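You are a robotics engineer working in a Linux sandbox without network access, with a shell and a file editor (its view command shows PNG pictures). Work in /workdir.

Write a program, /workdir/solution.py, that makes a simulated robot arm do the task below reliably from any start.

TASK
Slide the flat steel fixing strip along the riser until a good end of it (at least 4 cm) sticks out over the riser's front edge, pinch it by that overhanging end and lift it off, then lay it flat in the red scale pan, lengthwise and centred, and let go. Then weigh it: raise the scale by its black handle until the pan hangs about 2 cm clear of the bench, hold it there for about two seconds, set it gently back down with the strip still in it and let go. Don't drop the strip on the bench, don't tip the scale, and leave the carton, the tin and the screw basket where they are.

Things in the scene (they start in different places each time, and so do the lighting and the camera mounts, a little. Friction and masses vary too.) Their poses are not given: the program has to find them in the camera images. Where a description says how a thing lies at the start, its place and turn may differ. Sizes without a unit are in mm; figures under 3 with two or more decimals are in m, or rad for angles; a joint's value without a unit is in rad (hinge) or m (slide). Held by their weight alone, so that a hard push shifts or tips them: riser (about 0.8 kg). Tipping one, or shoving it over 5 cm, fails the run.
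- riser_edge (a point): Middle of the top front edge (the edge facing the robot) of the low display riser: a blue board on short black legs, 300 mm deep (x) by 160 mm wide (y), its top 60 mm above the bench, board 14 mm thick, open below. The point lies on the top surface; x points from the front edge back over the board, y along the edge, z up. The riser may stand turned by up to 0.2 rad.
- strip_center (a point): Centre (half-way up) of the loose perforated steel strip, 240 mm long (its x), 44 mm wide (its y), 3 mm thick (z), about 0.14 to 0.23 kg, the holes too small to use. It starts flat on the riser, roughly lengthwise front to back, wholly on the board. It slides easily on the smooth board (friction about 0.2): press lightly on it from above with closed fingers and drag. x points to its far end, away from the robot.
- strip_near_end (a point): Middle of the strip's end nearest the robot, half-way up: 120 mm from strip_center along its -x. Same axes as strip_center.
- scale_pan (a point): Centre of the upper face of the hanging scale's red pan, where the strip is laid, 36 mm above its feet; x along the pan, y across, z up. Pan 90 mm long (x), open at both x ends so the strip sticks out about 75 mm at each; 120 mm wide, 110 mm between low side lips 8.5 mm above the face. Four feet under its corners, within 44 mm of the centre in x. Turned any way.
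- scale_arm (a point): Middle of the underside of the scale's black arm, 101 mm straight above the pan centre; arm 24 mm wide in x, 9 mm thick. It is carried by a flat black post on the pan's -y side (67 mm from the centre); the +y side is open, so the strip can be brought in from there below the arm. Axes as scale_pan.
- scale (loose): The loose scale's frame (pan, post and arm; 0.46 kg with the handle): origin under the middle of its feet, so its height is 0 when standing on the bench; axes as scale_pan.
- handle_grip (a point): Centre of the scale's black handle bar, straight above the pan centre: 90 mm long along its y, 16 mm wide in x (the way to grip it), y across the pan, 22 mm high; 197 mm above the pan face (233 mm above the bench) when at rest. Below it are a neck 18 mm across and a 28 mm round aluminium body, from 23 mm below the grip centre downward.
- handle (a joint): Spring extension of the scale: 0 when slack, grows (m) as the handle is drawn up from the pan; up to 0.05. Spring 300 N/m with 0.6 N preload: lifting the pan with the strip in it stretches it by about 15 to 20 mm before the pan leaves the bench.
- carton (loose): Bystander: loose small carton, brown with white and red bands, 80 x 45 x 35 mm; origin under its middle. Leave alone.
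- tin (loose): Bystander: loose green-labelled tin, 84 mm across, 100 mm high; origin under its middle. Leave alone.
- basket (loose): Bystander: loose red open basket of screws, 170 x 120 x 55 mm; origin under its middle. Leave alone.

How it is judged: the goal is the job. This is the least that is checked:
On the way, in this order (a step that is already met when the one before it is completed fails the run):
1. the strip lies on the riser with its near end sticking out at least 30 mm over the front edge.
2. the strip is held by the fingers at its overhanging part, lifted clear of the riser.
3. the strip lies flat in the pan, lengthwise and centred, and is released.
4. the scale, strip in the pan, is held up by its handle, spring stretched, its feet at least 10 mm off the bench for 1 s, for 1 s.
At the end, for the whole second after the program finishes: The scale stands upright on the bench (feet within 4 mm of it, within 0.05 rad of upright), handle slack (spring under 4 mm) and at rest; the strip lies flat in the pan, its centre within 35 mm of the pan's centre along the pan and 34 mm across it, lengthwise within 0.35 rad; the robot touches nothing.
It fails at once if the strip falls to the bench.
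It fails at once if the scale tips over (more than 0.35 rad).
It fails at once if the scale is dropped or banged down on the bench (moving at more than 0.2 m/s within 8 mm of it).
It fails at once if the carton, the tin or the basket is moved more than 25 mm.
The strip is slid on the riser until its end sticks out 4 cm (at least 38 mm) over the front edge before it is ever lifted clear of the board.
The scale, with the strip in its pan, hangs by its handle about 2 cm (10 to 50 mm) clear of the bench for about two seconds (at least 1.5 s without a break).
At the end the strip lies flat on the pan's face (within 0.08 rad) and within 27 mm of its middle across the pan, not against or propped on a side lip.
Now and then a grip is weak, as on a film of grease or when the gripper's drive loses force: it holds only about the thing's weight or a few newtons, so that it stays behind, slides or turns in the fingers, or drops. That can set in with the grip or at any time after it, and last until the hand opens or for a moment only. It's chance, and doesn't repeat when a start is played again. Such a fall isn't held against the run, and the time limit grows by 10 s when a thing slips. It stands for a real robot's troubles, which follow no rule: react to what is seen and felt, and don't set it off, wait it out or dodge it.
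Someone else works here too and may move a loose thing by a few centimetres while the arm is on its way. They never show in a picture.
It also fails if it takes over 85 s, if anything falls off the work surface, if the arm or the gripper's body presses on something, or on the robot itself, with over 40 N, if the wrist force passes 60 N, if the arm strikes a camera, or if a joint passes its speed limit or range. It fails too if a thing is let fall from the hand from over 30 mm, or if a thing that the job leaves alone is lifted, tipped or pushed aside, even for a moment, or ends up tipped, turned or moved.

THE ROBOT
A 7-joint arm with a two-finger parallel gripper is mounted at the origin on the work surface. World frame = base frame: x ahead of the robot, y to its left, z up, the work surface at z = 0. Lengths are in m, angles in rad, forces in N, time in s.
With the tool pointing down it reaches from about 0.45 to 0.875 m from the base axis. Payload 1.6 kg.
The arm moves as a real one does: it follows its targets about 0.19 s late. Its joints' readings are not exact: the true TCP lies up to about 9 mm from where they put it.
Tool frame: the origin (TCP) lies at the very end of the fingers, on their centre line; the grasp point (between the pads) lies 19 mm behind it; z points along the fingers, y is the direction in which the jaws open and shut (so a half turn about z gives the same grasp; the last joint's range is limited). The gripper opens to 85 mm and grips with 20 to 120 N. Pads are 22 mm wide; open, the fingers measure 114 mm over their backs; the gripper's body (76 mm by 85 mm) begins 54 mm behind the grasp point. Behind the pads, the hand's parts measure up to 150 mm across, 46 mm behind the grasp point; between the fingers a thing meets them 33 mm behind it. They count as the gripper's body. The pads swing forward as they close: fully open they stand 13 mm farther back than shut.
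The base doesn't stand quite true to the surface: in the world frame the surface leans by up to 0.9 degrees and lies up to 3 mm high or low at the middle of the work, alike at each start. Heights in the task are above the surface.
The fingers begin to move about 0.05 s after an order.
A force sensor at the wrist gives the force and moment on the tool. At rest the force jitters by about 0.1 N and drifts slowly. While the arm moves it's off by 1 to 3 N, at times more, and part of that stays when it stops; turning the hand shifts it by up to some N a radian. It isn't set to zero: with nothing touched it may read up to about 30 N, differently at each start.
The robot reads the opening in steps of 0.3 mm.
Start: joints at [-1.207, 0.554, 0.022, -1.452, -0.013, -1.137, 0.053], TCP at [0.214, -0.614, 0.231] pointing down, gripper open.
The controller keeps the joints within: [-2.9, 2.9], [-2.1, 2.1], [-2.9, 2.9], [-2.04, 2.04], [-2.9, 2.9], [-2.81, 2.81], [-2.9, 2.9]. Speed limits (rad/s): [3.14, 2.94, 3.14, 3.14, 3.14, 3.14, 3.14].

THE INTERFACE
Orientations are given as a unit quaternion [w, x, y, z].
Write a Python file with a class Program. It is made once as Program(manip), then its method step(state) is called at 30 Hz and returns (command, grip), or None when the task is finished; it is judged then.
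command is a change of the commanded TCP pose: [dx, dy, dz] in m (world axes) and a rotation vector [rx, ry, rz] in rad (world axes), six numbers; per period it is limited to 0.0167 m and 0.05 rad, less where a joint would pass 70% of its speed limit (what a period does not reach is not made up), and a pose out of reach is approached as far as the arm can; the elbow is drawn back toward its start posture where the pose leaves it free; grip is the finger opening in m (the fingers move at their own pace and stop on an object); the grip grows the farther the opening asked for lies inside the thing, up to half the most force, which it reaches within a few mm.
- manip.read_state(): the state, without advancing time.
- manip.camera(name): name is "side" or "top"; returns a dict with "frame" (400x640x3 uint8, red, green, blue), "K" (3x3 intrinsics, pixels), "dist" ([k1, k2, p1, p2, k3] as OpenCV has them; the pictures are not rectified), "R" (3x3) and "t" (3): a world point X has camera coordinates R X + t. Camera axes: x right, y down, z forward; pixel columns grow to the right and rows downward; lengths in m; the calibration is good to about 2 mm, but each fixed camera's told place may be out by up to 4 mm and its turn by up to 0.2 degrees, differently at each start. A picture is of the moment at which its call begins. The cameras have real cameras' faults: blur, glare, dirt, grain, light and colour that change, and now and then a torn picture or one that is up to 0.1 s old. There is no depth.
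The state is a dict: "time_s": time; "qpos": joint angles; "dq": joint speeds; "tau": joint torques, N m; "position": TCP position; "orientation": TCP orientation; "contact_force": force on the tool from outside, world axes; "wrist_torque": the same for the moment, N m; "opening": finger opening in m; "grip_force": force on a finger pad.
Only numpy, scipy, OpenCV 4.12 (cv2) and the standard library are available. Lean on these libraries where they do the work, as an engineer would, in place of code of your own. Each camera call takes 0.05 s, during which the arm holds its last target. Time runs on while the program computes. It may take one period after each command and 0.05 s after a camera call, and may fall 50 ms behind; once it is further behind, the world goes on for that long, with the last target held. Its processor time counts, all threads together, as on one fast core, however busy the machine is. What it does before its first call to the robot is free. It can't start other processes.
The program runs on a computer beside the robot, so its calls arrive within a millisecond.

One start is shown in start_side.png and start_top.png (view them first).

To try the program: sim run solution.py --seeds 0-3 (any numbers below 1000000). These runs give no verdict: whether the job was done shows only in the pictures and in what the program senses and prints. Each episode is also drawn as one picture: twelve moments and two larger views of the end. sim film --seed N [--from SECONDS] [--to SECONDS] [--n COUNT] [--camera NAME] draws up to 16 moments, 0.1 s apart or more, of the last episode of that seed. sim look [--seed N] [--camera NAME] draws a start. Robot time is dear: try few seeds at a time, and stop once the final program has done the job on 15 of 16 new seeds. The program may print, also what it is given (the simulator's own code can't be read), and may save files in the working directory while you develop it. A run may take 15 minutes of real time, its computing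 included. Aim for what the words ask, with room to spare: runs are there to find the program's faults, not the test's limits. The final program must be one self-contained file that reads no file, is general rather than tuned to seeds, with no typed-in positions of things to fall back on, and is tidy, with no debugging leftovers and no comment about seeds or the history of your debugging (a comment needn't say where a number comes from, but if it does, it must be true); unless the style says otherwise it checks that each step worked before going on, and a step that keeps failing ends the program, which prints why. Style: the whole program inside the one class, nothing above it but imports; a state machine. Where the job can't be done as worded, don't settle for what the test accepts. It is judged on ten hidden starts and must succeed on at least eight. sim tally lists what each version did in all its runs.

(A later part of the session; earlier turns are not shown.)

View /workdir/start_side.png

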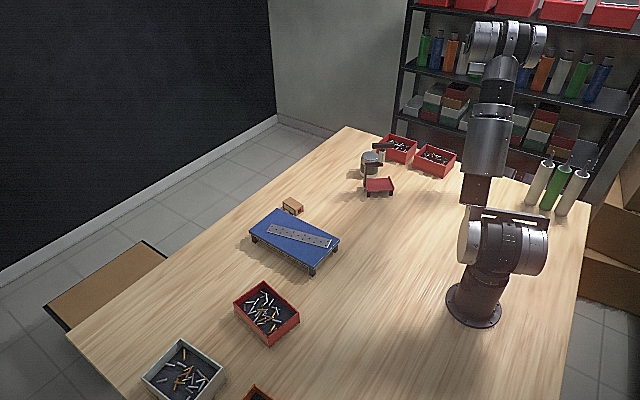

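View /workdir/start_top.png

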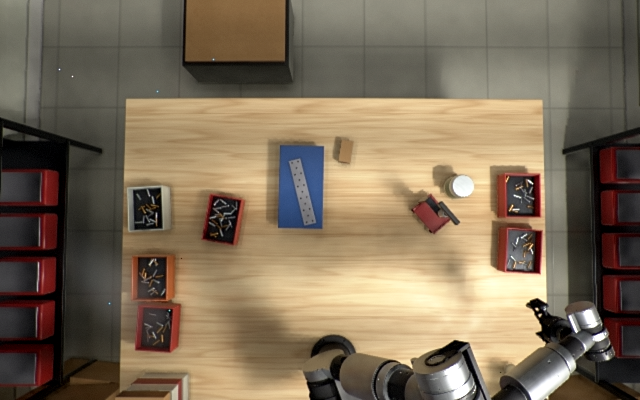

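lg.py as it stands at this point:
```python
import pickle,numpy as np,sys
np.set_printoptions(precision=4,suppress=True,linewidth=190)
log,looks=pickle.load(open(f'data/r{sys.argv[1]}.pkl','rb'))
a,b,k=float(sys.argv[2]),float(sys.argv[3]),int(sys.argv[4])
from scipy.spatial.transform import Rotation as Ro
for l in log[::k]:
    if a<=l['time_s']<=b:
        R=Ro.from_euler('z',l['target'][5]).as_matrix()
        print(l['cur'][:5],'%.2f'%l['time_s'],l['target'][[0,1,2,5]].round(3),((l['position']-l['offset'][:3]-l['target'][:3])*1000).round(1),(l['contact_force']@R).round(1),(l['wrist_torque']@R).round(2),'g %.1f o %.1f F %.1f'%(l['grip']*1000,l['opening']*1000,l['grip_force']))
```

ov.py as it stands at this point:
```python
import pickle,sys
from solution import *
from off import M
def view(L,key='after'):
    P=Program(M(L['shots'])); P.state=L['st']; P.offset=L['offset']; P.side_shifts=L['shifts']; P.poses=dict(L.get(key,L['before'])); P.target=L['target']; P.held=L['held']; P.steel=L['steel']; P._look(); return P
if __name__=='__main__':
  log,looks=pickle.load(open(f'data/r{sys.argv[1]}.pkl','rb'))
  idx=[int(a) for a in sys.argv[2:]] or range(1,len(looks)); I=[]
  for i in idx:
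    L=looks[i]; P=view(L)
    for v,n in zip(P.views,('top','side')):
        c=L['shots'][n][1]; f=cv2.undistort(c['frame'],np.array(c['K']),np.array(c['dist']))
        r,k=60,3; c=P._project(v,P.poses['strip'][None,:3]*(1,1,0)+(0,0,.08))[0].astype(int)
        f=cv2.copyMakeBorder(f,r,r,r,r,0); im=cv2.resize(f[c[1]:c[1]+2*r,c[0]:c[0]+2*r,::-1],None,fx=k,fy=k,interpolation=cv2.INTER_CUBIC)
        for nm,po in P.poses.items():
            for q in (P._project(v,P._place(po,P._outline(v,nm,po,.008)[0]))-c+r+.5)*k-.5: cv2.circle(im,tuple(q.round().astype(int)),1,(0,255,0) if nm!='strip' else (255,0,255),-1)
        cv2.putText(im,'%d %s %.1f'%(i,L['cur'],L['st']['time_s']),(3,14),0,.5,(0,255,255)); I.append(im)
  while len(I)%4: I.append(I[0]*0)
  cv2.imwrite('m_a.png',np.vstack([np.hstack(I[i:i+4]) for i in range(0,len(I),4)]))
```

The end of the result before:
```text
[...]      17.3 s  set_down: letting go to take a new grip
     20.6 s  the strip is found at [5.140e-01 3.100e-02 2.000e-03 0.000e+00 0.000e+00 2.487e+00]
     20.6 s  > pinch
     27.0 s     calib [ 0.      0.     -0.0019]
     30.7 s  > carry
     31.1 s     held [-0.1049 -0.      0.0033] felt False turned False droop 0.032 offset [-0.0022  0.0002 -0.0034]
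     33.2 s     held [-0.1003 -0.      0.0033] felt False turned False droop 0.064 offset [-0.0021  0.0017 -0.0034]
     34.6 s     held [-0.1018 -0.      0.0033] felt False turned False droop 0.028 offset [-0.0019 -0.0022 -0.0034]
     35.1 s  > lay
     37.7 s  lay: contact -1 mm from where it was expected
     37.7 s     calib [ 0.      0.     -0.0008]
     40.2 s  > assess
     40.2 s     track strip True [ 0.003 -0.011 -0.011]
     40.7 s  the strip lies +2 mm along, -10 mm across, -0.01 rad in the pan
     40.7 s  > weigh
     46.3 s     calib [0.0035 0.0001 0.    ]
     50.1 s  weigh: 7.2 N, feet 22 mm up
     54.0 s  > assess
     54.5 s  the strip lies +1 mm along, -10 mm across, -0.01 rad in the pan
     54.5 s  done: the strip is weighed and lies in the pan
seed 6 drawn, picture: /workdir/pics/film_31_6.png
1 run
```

```bash
cd /workdir; python3 lg.py 5 16.2 21 3 | cut -c1-150; echo; python3 lg.py 5 25 36 15| cut -c1-150; echo; python3 lg.py 5 54.5 61.5 4| cut -c1-150; echo; python3 lg.py 4 27 29.5 6| cut -c1-150; python3 ov.py 5 13 14 15 16
```

View /workdir/m_a.png

```text
carry 16.20 [ 0.503  0.147  0.082 -0.475] [-0.1 -0.  -0.2] [ 4.2 -7.  -3.7] [-0.49 -0.13  0.03] g 25.0 o 41.7 F 60.6
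carry 16.37 [ 0.5    0.146  0.082 -0.485] [ 2.1  0.4 -0. ] [ 4.4 -6.9 -3.6] [-0.49 -0.15  0.02] g 25.0 o 41.7 F 60.6
carry 16.47 [ 0.491  0.145  0.082 -0.528] [11.1  2.1  0.2] [ 5.5 -6.1 -3.4] [-0.45 -0.2   0.03] g 25.0 o 41.7 F 60.6
carry 16.57 [ 0.477  0.142  0.082 -0.597] [22.8  4.2  0.3] [ 5.8 -4.6 -4.5] [-0.35 -0.25  0.01] g 25.0 o 41.7 F 60.6
carry 16.67 [ 0.464  0.139  0.082 -0.659] [26.4  4.9 -0.1] [ 5.8 -5.6 -3.7] [-0.4  -0.23 -0.01] g 25.0 o 41.7 F 60.6
carry 16.77 [ 0.455  0.137  0.082 -0.702] [22.8  4.6  0.1] [ 4.9 -6.3 -2.2] [-0.46 -0.24 -0.03] g 25.0 o 41.7 F 60.6
carry 16.87 [ 0.45   0.131  0.082 -0.742] [16.2  8.1  0.6] [ 5.7 -6.1 -3.7] [-0.43 -0.23 -0.06] g 25.0 o 41.7 F 60.6
carry 16.97 [ 0.451  0.118  0.082 -0.786] [ 6.8 18.8  0.7] [ 6.2 -3.8 -2.6] [-0.37 -0.2  -0.07] g 25.0 o 41.7 F 60.6
carry 17.07 [ 0.453  0.13   0.082 -0.734] [0.  0.  0.5] [ 5.6 -4.4 -2.7] [-0.37 -0.13 -0.06] g 25.0 o 41.7 F 60.6
carry 17.17 [ 0.453  0.13   0.082 -0.734] [ -0.2 -10.    0.8] [ 8.5 -5.8 -3.2] [-0.52 -0.35 -0.13] g 25.0 o 41.7 F 60.6
carry 17.27 [ 0.453  0.13   0.082 -0.734] [-0.1 -8.4  0.5] [ 6.9 -4.8 -2.4] [-0.4  -0.24 -0.11] g 25.0 o 41.7 F 60.6
carry 17.37 [ 0.453  0.13   0.082 -0.734] [ 0.2 -3.   0.1] [ 5.5 -5.2 -2.6] [-0.36 -0.21 -0.09] g 25.0 o 41.7 F 60.6
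carry 17.47 [ 0.453  0.13   0.082 -0.734] [ 0.1 -1.1  0. ] [ 5.8 -5.4 -3.9] [-0.4  -0.23 -0.08] g 25.0 o 41.7 F 60.6
carry 17.57 [ 0.453  0.13   0.082 -0.734] [ 0.  -0.7  0. ] [ 6.  -5.5 -3.8] [-0.41 -0.26 -0.08] g 25.0 o 41.7 F 60.6
carry 18.11 [ 0.453  0.129  0.082 -0.738] [-0.2  0.9  0. ] [ 6.3 -5.1 -3.9] [-0.42 -0.27 -0.08] g 25.0 o 41.7 F 60.6
carry 18.21 [ 0.454  0.123  0.082 -0.768] [-1.1  7.4  0. ] [ 6.3 -5.2 -3.9] [-0.4  -0.26 -0.07] g 25.0 o 41.7 F 60.6
carry 18.31 [ 0.457  0.108  0.082 -0.824] [-3.8 22.  -0.1] [ 5.1 -4.2 -3.6] [-0.31 -0.21 -0.08] g 25.0 o 41.7 F 60.6
carry 18.41 [ 0.454  0.126  0.082 -0.756] [ 0.5 -3.2 -0.1] [ 5.1 -4.2 -2.5] [-0.29 -0.17 -0.08] g 25.0 o 41.7 F 60.6
carry 18.51 [ 0.454  0.126  0.082 -0.756] [  2. -12.   0.] [ 8.2 -6.9 -3.2] [-0.51 -0.39 -0.13] g 25.0 o 41.7 F 60.6
carry 18.61 [ 0.454  0.126  0.082 -0.756] [ 1.1 -7.2 -0.3] [ 6.1 -4.8 -2.9] [-0.37 -0.21 -0.09] g 25.0 o 41.7 F 60.6
carry 18.71 [ 0.454  0.126  0.082 -0.756] [ 0.2 -2.5 -0.6] [ 5.9 -4.  -3.5] [-0.32 -0.21 -0.1 ] g 25.0 o 41.7 F 60.6
carry 18.81 [ 0.454  0.126  0.082 -0.756] [-0.1 -1.  -0.6] [ 6.4 -4.9 -3.4] [-0.39 -0.26 -0.1 ] g 25.0 o 41.7 F 60.6
carry 19.27 [ 0.454  0.127  0.082 -0.756] [-0.1 -0.1  0. ] [ 5.9 -5.4 -3. ] [-0.38 -0.25 -0.09] g 25.0 o 41.7 F 60.6
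carry 19.44 [ 0.454  0.125  0.082 -0.764] [-0.4  2.2  0. ] [ 6.1 -5.1 -3.2] [-0.38 -0.24 -0.1 ] g 25.0 o 41.7 F 60.6
carry 19.54 [ 0.455  0.115  0.082 -0.799] [-1.6 11.6  0. ] [ 6.4 -4.9 -3.1] [-0.35 -0.26 -0.09] g 25.0 o 41.7 F 60.6
carry 19.64 [ 0.458  0.097  0.082 -0.862] [-3.6 27.7  0.1] [ 5.1 -2.9 -3.8] [-0.27 -0.18 -0.09] g 25.0 o 41.7 F 60.6
carry 19.74 [ 0.461  0.076  0.082 -0.928] [-5.2 39.5  0.8] [ 6.1 -3.1 -3.5] [-0.23 -0.23 -0.11] g 25.0 o 41.7 F 60.6
carry 19.84 [ 0.465  0.058  0.082 -0.974] [-6.1 40.2  1. ] [ 6.2 -2.7 -3.2] [-0.27 -0.26 -0.11] g 25.0 o 41.7 F 60.6
carry 19.94 [ 0.467  0.049  0.082 -0.993] [-6.3 29.9  0.4] [ 8.4 -2.7 -4.9] [-0.29 -0.33 -0.16] g 25.0 o 41.7 F 60.6
carry 20.04 [ 0.463  0.066  0.082 -0.948] [ 1.1 -5.   0.1] [ 7.8 -4.2 -3.1] [-0.32 -0.33 -0.16] g 25.0 o 41.7 F 60.6
carry 20.14 [ 0.463  0.066  0.082 -0.948] [  2.3 -11.   -0.1] [ 7.7 -4.4 -3.9] [-0.34 -0.34 -0.17] g 25.0 o 41.7 F 60.6
carry 20.24 [ 0.463  0.066  0.082 -0.948] [ 1.7 -5.9 -0.1] [ 6.6 -3.4 -4.1] [-0.28 -0.29 -0.15] g 25.0 o 41.7 F 60.6
carry 20.34 [ 0.463  0.066  0.082 -0.948] [ 0.7 -1.9 -0.2] [ 7.2 -3.5 -3.5] [-0.28 -0.26 -0.14] g 25.0 o 41.7 F 60.6
carry 20.44 [ 0.463  0.066  0.082 -0.948] [ 0.1 -0.5 -0.1] [ 7.1 -3.6 -3.4] [-0.29 -0.31 -0.16] g 25.0 o 41.7 F 60.6
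carry 20.91 [ 0.464  0.067  0.082 -0.948] [-0.1  0.   0. ] [ 7.4 -3.7 -3.1] [-0.29 -0.32 -0.16] g 25.0 o 41.7 F 60.6

pinch 25.66 [ 0.443  0.23   0.283 -0.612] [-1.2  4.5  6.9] [ 5.3 -6.  -1.4] [-0.44 -0.36 -0.04] g 85.0 o 72.4 F 0.0
pinch 26.16 [ 0.459  0.125  0.133 -0.859] [-3.5 53.  69.4] [ 3.8 -6.   0.2] [-0.3  -0.42 -0.08] g 85.0 o 85.1 F 0.0
pinch 26.66 [ 0.458  0.071  0.042 -0.988] [ 1.1  6.  27.7] [ 7.4 -2.3 -1.1] [-0.28 -0.54 -0.17] g 85.0 o 85.1 F 0.0
pinch 27.16 [ 0.458  0.071  0.042 -0.988] [0.6 0.7 1.3] [ 7.3 -3.2 -1.3] [-0.24 -0.47 -0.17] g 85.0 o 85.1 F 0.0
pinch 27.96 [ 0.475  0.054  0.116 -0.99 ] [-13.7  13.5 -31.4] [ 6.5 -1.6 -0.4] [-0.24 -0.44 -0.18] g 85.0 o 85.1 F 0.0
pinch 28.46 [ 0.54  -0.042  0.248 -0.999] [-29.   50.  -67.3] [ 7.2 -2.3 -2.3] [-0.25 -0.46 -0.18] g 85.0 o 85.1 F 0.0
pinch 28.96 [ 0.56  -0.085  0.146 -1.003] [-0.2  1.9 84.8] [ 7.7 -4.2 -0.4] [-0.23 -0.47 -0.17] g 85.0 o 85.1 F 0.0
pinch 29.46 [ 0.56  -0.085  0.042 -1.003] [-0.8 -1.  15. ] [ 6.5 -3.5 -2.1] [-0.24 -0.44 -0.14] g 85.0 o 85.1 F 0.0
pinch 30.32 [ 0.56  -0.085  0.05  -1.003] [-0.1 -0.1 -8.3] [ 7.  -3.  -1.3] [-0.23 -0.44 -0.16] g 85.0 o 85.1 F 0.0
pinch 30.82 [ 0.56  -0.084  0.236 -1.003] [  0.7  -0.9 -88.1] [ 8.3 -2.7 -0.3] [-0.25 -0.49 -0.18] g 85.0 o 85.1 F 0.0
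pinch 31.32 [ 0.509  0.007  0.18  -1.002] [ 30.4 -48.6  62.1] [ 9.3 -1.4  0.2] [-0.22 -0.46 -0.18] g 85.0 o 85.1 F 0.0
pinch 31.82 [ 0.459  0.067  0.087 -1.002] [ 15.7 -16.   33.8] [ 6.  -2.5 -1.5] [-0.23 -0.44 -0.18] g 85.0 o 85.1 F 0.0
pinch 32.33 [ 0.458  0.068  0.042 -1.002] [-0.5  0.1  3.2] [ 7.  -2.5 -1.6] [-0.25 -0.49 -0.16] g 85.0 o 85.1 F 0.0
pinch 33.25 [ 0.458  0.068  0.034 -1.002] [0.1 0.  7.6] [ 7.  -2.6 -1. ] [-0.24 -0.49 -0.18] g 85.0 o 85.1 F 0.0
pinch 33.75 [ 0.458  0.068  0.004 -1.002] [-0.2  0.1 12.4] [ 7.5 -3.3 -1.1] [-0.23 -0.45 -0.18] g 85.0 o 85.1 F 0.0
pinch 34.25 [ 0.458  0.068 -0.    -1.002] [ 0.  -0.1  1.3] [ 7.  -2.6 -0.9] [-0.21 -0.45 -0.18] g 85.0 o 85.1 F 0.0
pinch 34.75 [ 0.458  0.068 -0.005 -1.002] [ 0.  -0.   1.9] [ 6.9 -3.3 -1.3] [-0.24 -0.44 -0.15] g 85.0 o 85.1 F 0.0
pinch 35.25 [ 0.458  0.068 -0.009 -1.002] [-0.1 -0.   1.9] [ 7.3 -2.9 -1.6] [-0.27 -0.48 -0.17] g 85.0 o 85.1 F 0.0
pinch 35.75 [ 0.458  0.068 -0.014 -1.002] [-0.  -0.   1.9] [ 6.7 -3.  -1.4] [-0.23 -0.45 -0.17] g 85.0 o 85.1 F 0.0

weigh 54.52 [ 0.524 -0.232  0.224  0.2  ] [-0.  -0.1 -0. ] [-1.5 -8.  -0.1] [-0.39  0.11  0.25] g 25.6 o 23.6 F 0.4
weigh 54.66 [ 0.523 -0.229  0.224  0.2  ] [ 0.5 -2.4  0. ] [-1.6 -9.1 -0.6] [-0.57  0.07  0.26] g 25.6 o 25.5 F 0.0
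weigh 54.79 [ 0.523 -0.227  0.224  0.2  ] [ 1.  -3.4  0. ] [-1.3 -8.8 -0.6] [-0.58  0.06  0.24] g 25.6 o 25.5 F 0.0
weigh 54.92 [ 0.524 -0.232  0.224  0.2  ] [ 0.6 -1.1 -0.5] [-1.4 -9.  -1.7] [-0.59  0.08  0.25] g 24.4 o 25.5 F 0.0
weigh 55.06 [ 0.524 -0.232  0.224  0.2  ] [ 0.3 -0.3 -0.2] [-1.4 -9.  -1.2] [-0.6   0.06  0.25] g 19.8 o 22.5 F 0.0
weigh 55.19 [ 0.524 -0.232  0.224  0.2  ] [ 0.1 -0.1 -0. ] [-1.5 -9.4 -1.5] [-0.61  0.07  0.26] g 15.2 o 17.9 F 0.0
weigh 55.33 [ 0.524 -0.232  0.225  0.2  ] [ 0.1 -0.4 -0.5] [ -1.7 -10.    1.1] [-0.44  0.14  0.5 ] g 5.6 o 14.6 F 59.7
weigh 55.46 [ 0.524 -0.232  0.225  0.2  ] [-0.  -0.1 -0.4] [-1.8 -9.3 -1.5] [-0.46  0.19  0.45] g 0.0 o 14.6 F 59.3
weigh 55.59 [ 0.524 -0.232  0.225  0.2  ] [-0.1  0.  -0.4] [-1.4 -9.6 -1.2] [-0.55  0.07  0.44] g 0.0 o 14.6 F 59.2
weigh 55.73 [ 0.524 -0.232  0.225  0.2  ] [-0.2  0.1 -0.6] [-1.1 -9.7 -1.5] [-0.58 -0.05  0.45] g 0.0 o 14.6 F 59.2
weigh 55.86 [ 0.524 -0.232  0.229  0.2  ] [-0.3  0.2 -4.2] [-1.1 -9.5 -2.9] [-0.6  -0.09  0.37] g 0.0 o 14.6 F 58.9
weigh 55.99 [ 0.524 -0.232  0.234  0.2  ] [-0.3  0.2 -7.7] [-0.4 -9.7 -3.1] [-0.63 -0.11  0.36] g 0.0 o 14.6 F 58.8
weigh 56.12 [ 0.524 -0.232  0.239  0.2  ] [-0.4  0.2 -8.6] [-1.2 -9.8 -5. ] [-0.58 -0.04  0.34] g 0.0 o 14.6 F 58.6
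weigh 56.26 [ 0.524 -0.232  0.245  0.2  ] [-0.4  0.3 -8.7] [-1.  -8.9 -6.7] [-0.57 -0.04  0.29] g 0.0 o 14.6 F 58.4
weigh 56.39 [ 0.524 -0.232  0.25   0.2  ] [-0.5  0.3 -8.9] [-1.6 -8.4 -7.7] [-0.53  0.    0.25] g 0.0 o 14.6 F 58.4
weigh 56.52 [ 0.524 -0.232  0.255  0.2  ] [-0.5  0.3 -8.9] [-1.9 -9.3 -8.3] [-0.59  0.11  0.26] g 0.0 o 14.6 F 58.4
weigh 56.66 [ 0.524 -0.232  0.261  0.2  ] [-0.1  0.2 -8.6] [-1.8 -8.3 -7.8] [-0.58  0.05  0.25] g 0.0 o 14.6 F 58.5
weigh 56.79 [ 0.524 -0.232  0.264  0.2  ] [-0.1  0.3 -6.2] [-1.1 -9.4 -7.4] [-0.57  0.07  0.24] g 0.0 o 14.6 F 58.5
weigh 56.92 [ 0.524 -0.232  0.264  0.2  ] [ 0.   0.  -1.9] [-1.2 -9.  -7.5] [-0.59  0.08  0.25] g 0.0 o 14.6 F 58.5
weigh 57.06 [ 0.524 -0.232  0.264  0.2  ] [-0.   0.  -0.4] [-1.3 -8.7 -8.1] [-0.58  0.06  0.26] g 0.0 o 14.6 F 58.5
weigh 57.19 [ 0.524 -0.232  0.264  0.2  ] [-0.1  0.2 -0.2] [-1.3 -8.6 -8.3] [-0.54  0.07  0.26] g 0.0 o 14.6 F 58.5
weigh 57.33 [ 0.524 -0.232  0.264  0.2  ] [-0.1  0.  -0.1] [-1.5 -8.7 -8.1] [-0.56  0.08  0.24] g 0.0 o 14.6 F 58.5
weigh 57.46 [ 0.524 -0.232  0.264  0.2  ] [-0.1  0.  -0. ] [-1.4 -8.8 -7.9] [-0.53  0.07  0.24] g 0.0 o 14.6 F 58.5
weigh 57.59 [ 0.524 -0.232  0.264  0.2  ] [-0.1 -0.  -0. ] [-1.4 -8.7 -8. ] [-0.56  0.08  0.25] g 0.0 o 14.6 F 58.5
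weigh 57.73 [ 0.524 -0.232  0.264  0.2  ] [-0.1 -0.1  0. ] [-1.3 -8.7 -7.8] [-0.55  0.08  0.25] g 0.0 o 14.6 F 58.5
weigh 57.86 [ 0.524 -0.232  0.264  0.2  ] [-0.1 -0.1  0.1] [-1.3 -8.8 -7.9] [-0.55  0.05  0.24] g 0.0 o 14.6 F 58.5
weigh 57.99 [ 0.524 -0.232  0.264  0.2  ] [-0.1 -0.1  0.1] [-1.3 -8.7 -7.9] [-0.57  0.06  0.24] g 0.0 o 14.6 F 58.5
weigh 58.12 [ 0.524 -0.232  0.264  0.2  ] [-0.1 -0.2  0.1] [-1.5 -8.8 -8. ] [-0.56  0.07  0.25] g 0.0 o 14.6 F 58.5
weigh 58.26 [ 0.524 -0.232  0.264  0.2  ] [-0.1 -0.2  0.1] [-1.4 -8.6 -8. ] [-0.55  0.07  0.25] g 0.0 o 14.6 F 58.5
weigh 58.69 [ 0.524 -0.232  0.264  0.2  ] [-0.1 -0.2  0.2] [-1.3 -8.6 -8.1] [-0.6   0.06  0.24] g 0.0 o 14.6 F 58.5
weigh 58.83 [ 0.524 -0.232  0.264  0.2  ] [-0.1 -0.1  0.4] [-1.6 -8.9 -7.8] [-0.55  0.08  0.25] g 0.0 o 14.6 F 58.5
weigh 58.96 [ 0.524 -0.232  0.261  0.2  ] [-0.1 -0.1  3.2] [-1.6 -8.8 -8. ] [-0.56  0.08  0.25] g 0.0 o 14.6 F 58.5
weigh 59.09 [ 0.524 -0.232  0.257  0.2  ] [ 0.3 -0.2  6.8] [-1.6 -9.  -7.4] [-0.58  0.17  0.26] g 0.0 o 14.6 F 58.5
weigh 59.23 [ 0.524 -0.232  0.253  0.2  ] [ 0.5 -0.2  7.2] [-0.5 -8.2 -7.6] [-0.56  0.04  0.22] g 0.0 o 14.6 F 58.5
weigh 59.36 [ 0.524 -0.232  0.249  0.2  ] [-0.1 -0.   6.5] [-1.7 -9.  -8.6] [-0.56  0.11  0.27] g 0.0 o 14.6 F 58.4
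weigh 59.49 [ 0.524 -0.232  0.245  0.2  ] [ 0.  -0.   6.4] [-1.7 -8.8 -7.4] [-0.55  0.11  0.27] g 0.0 o 14.6 F 58.4
weigh 59.62 [ 0.524 -0.232  0.241  0.2  ] [-0.  -0.   6.4] [-1.8 -8.6 -7.3] [-0.57  0.1   0.26] g 0.0 o 14.6 F 58.4
weigh 59.76 [ 0.524 -0.232  0.237  0.2  ] [-0.  -0.   6.4] [-1.7 -8.7 -7.9] [-0.53  0.11  0.25] g 0.0 o 14.6 F 58.4
weigh 59.89 [ 0.524 -0.232  0.233  0.2  ] [-0.  -0.2  6.5] [-1.6 -9.1 -6.6] [-0.53  0.12  0.26] g 0.0 o 14.6 F 58.6
weigh 60.02 [ 0.524 -0.232  0.229  0.2  ] [-0.  -0.2  6.6] [-1.9 -8.9 -5.6] [-0.54  0.17  0.27] g 0.0 o 14.6 F 58.8
weigh 60.16 [ 0.524 -0.232  0.226  0.2  ] [-0.  -0.3  5.1] [-2.1 -9.8 -4.5] [-0.54  0.22  0.27] g 0.0 o 14.6 F 58.9
weigh 60.29 [ 0.524 -0.232  0.226  0.2  ] [-0.  -0.3  1.9] [-2.7 -9.6 -2.9] [-0.58  0.27  0.27] g 0.0 o 14.6 F 59.0
weigh 60.42 [ 0.524 -0.232  0.226  0.2  ] [-0.  -0.3  0.6] [-2.8 -9.5 -3.2] [-0.59  0.29  0.27] g 16.6 o 14.6 F 59.0
weigh 60.56 [ 0.524 -0.232  0.226  0.2  ] [ 0.3 -0.3  0.5] [-1.8 -9.1 -1.6] [-0.6   0.08  0.25] g 22.6 o 19.0 F 0.0
weigh 60.69 [ 0.524 -0.232  0.226  0.2  ] [ 0.4 -0.   0.5] [-1.7 -9.1 -1.6] [-0.61  0.07  0.25] g 38.0 o 27.6 F 0.0
weigh 60.83 [ 0.524 -0.232  0.226  0.2  ] [0.5 0.  0.5] [-1.9 -9.  -1.6] [-0.63  0.08  0.27] g 53.4 o 43.1 F 0.0
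weigh 60.96 [ 0.524 -0.232  0.226  0.2  ] [ 0.2 -0.   0.2] [-2.  -9.2 -1.2] [-0.6   0.1   0.26] g 65.0 o 58.5 F 0.0
weigh 61.09 [ 0.524 -0.232  0.227  0.2  ] [ 0.1 -0.1 -0.3] [-2.  -8.9 -1.3] [-0.62  0.1   0.26] g 65.0 o 65.0 F 0.0
weigh 61.23 [ 0.524 -0.232  0.235  0.2  ] [ 0.1 -0.1 -8.5] [-1.8 -9.1 -1.2] [-0.61  0.08  0.28] g 65.0 o 65.0 F 0.0
weigh 61.36 [ 0.524 -0.232  0.259  0.2  ] [ -1.4   0.5 -30.7] [-2.  -8.8 -2. ] [-0.59  0.07  0.26] g 65.0 o 65.0 F 0.0
weigh 61.49 [ 0.524 -0.232  0.283  0.2  ] [ -0.7   0.5 -37.6] [-1.6 -8.2 -2. ] [-0.61  0.02  0.24] g 65.0 o 65.0 F 0.0

pull_ 27.15 [ 0.516 -0.005  0.003  1.427] [ 0. -0. -0.] [ 2.3  6.  20. ] [ 0.48 -0.46 -0.05] g 0.0 o 0.0 F 11.0
pull_ 27.35 [ 0.511 -0.004  0.003  1.427] [ 4.7 -0.7 -0.1] [ 1.5  4.6 13.9] [ 0.26 -0.31 -0.04] g 0.0 o 0.0 F 7.8
pull_ 27.55 [ 0.497 -0.002  0.004  1.427] [15.7 -2.3 -0.5] [0.4 0.8 7. ] [-0.46 -0.06 -0.04] g 0.0 o -0.0 F 4.3
pull_ 27.75 [ 0.483 -0.     0.004  1.427] [15.8 -2.4 -0.5] [-0.4  2.6  2.9] [-0.19 -0.04 -0.04] g 0.0 o -0.0 F 2.3
pull_ 27.95 [0.469 0.002 0.004 1.427] [14.6 -2.2 -0.2] [-0.  4. -2.] [ 0.13  0.01 -0.06] g 0.0 o -0.0 F 0.0
pull_ 28.15 [0.457 0.004 0.003 1.427] [13.  -2.   0.5] [ 0.8  3.6 -3. ] [ 0.13 -0.04 -0.04] g 0.0 o 0.0 F 0.0
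pull_ 28.35 [0.456 0.004 0.003 1.427] [ 3.4 -1.1  0.4] [-0.7  2.7  1.5] [-0.08 -0.04 -0.05] g 0.0 o -0.0 F 1.6
pull_ 28.55 [0.456 0.004 0.003 1.427] [ 1.3 -0.2  0.4] [-1.   2.3  2.3] [-0.16  0.1  -0.04] g 0.0 o -0.0 F 2.1
pull_ 28.75 [0.456 0.004 0.009 1.427] [ 0.1 -0.  -6.2] [-0.   2.7 -0.2] [ 0.01 -0.03 -0.03] g 0.0 o -0.0 F 0.9
pull_ 28.95 [0.456 0.004 0.015 1.427] [-2.2 -0.  -6.9] [ 0.6  4.5 -1.8] [ 0.14 -0.01 -0.03] g 0.0 o 0.0 F 0.0
pull_ 29.15 [0.456 0.004 0.02  1.427] [-0.6  0.1 -5.7] [ 0.8  4.  -2.5] [ 0.13 -0.03 -0.04] g 0.0 o 0.0 F 0.0
pull_ 29.35 [0.456 0.004 0.056 1.427] [ -1.2  -0.  -35.4] [-0.6  4.9 -3.1] [ 0.12 -0.01 -0.06] g 0.0 o 0.0 F 0.0
```

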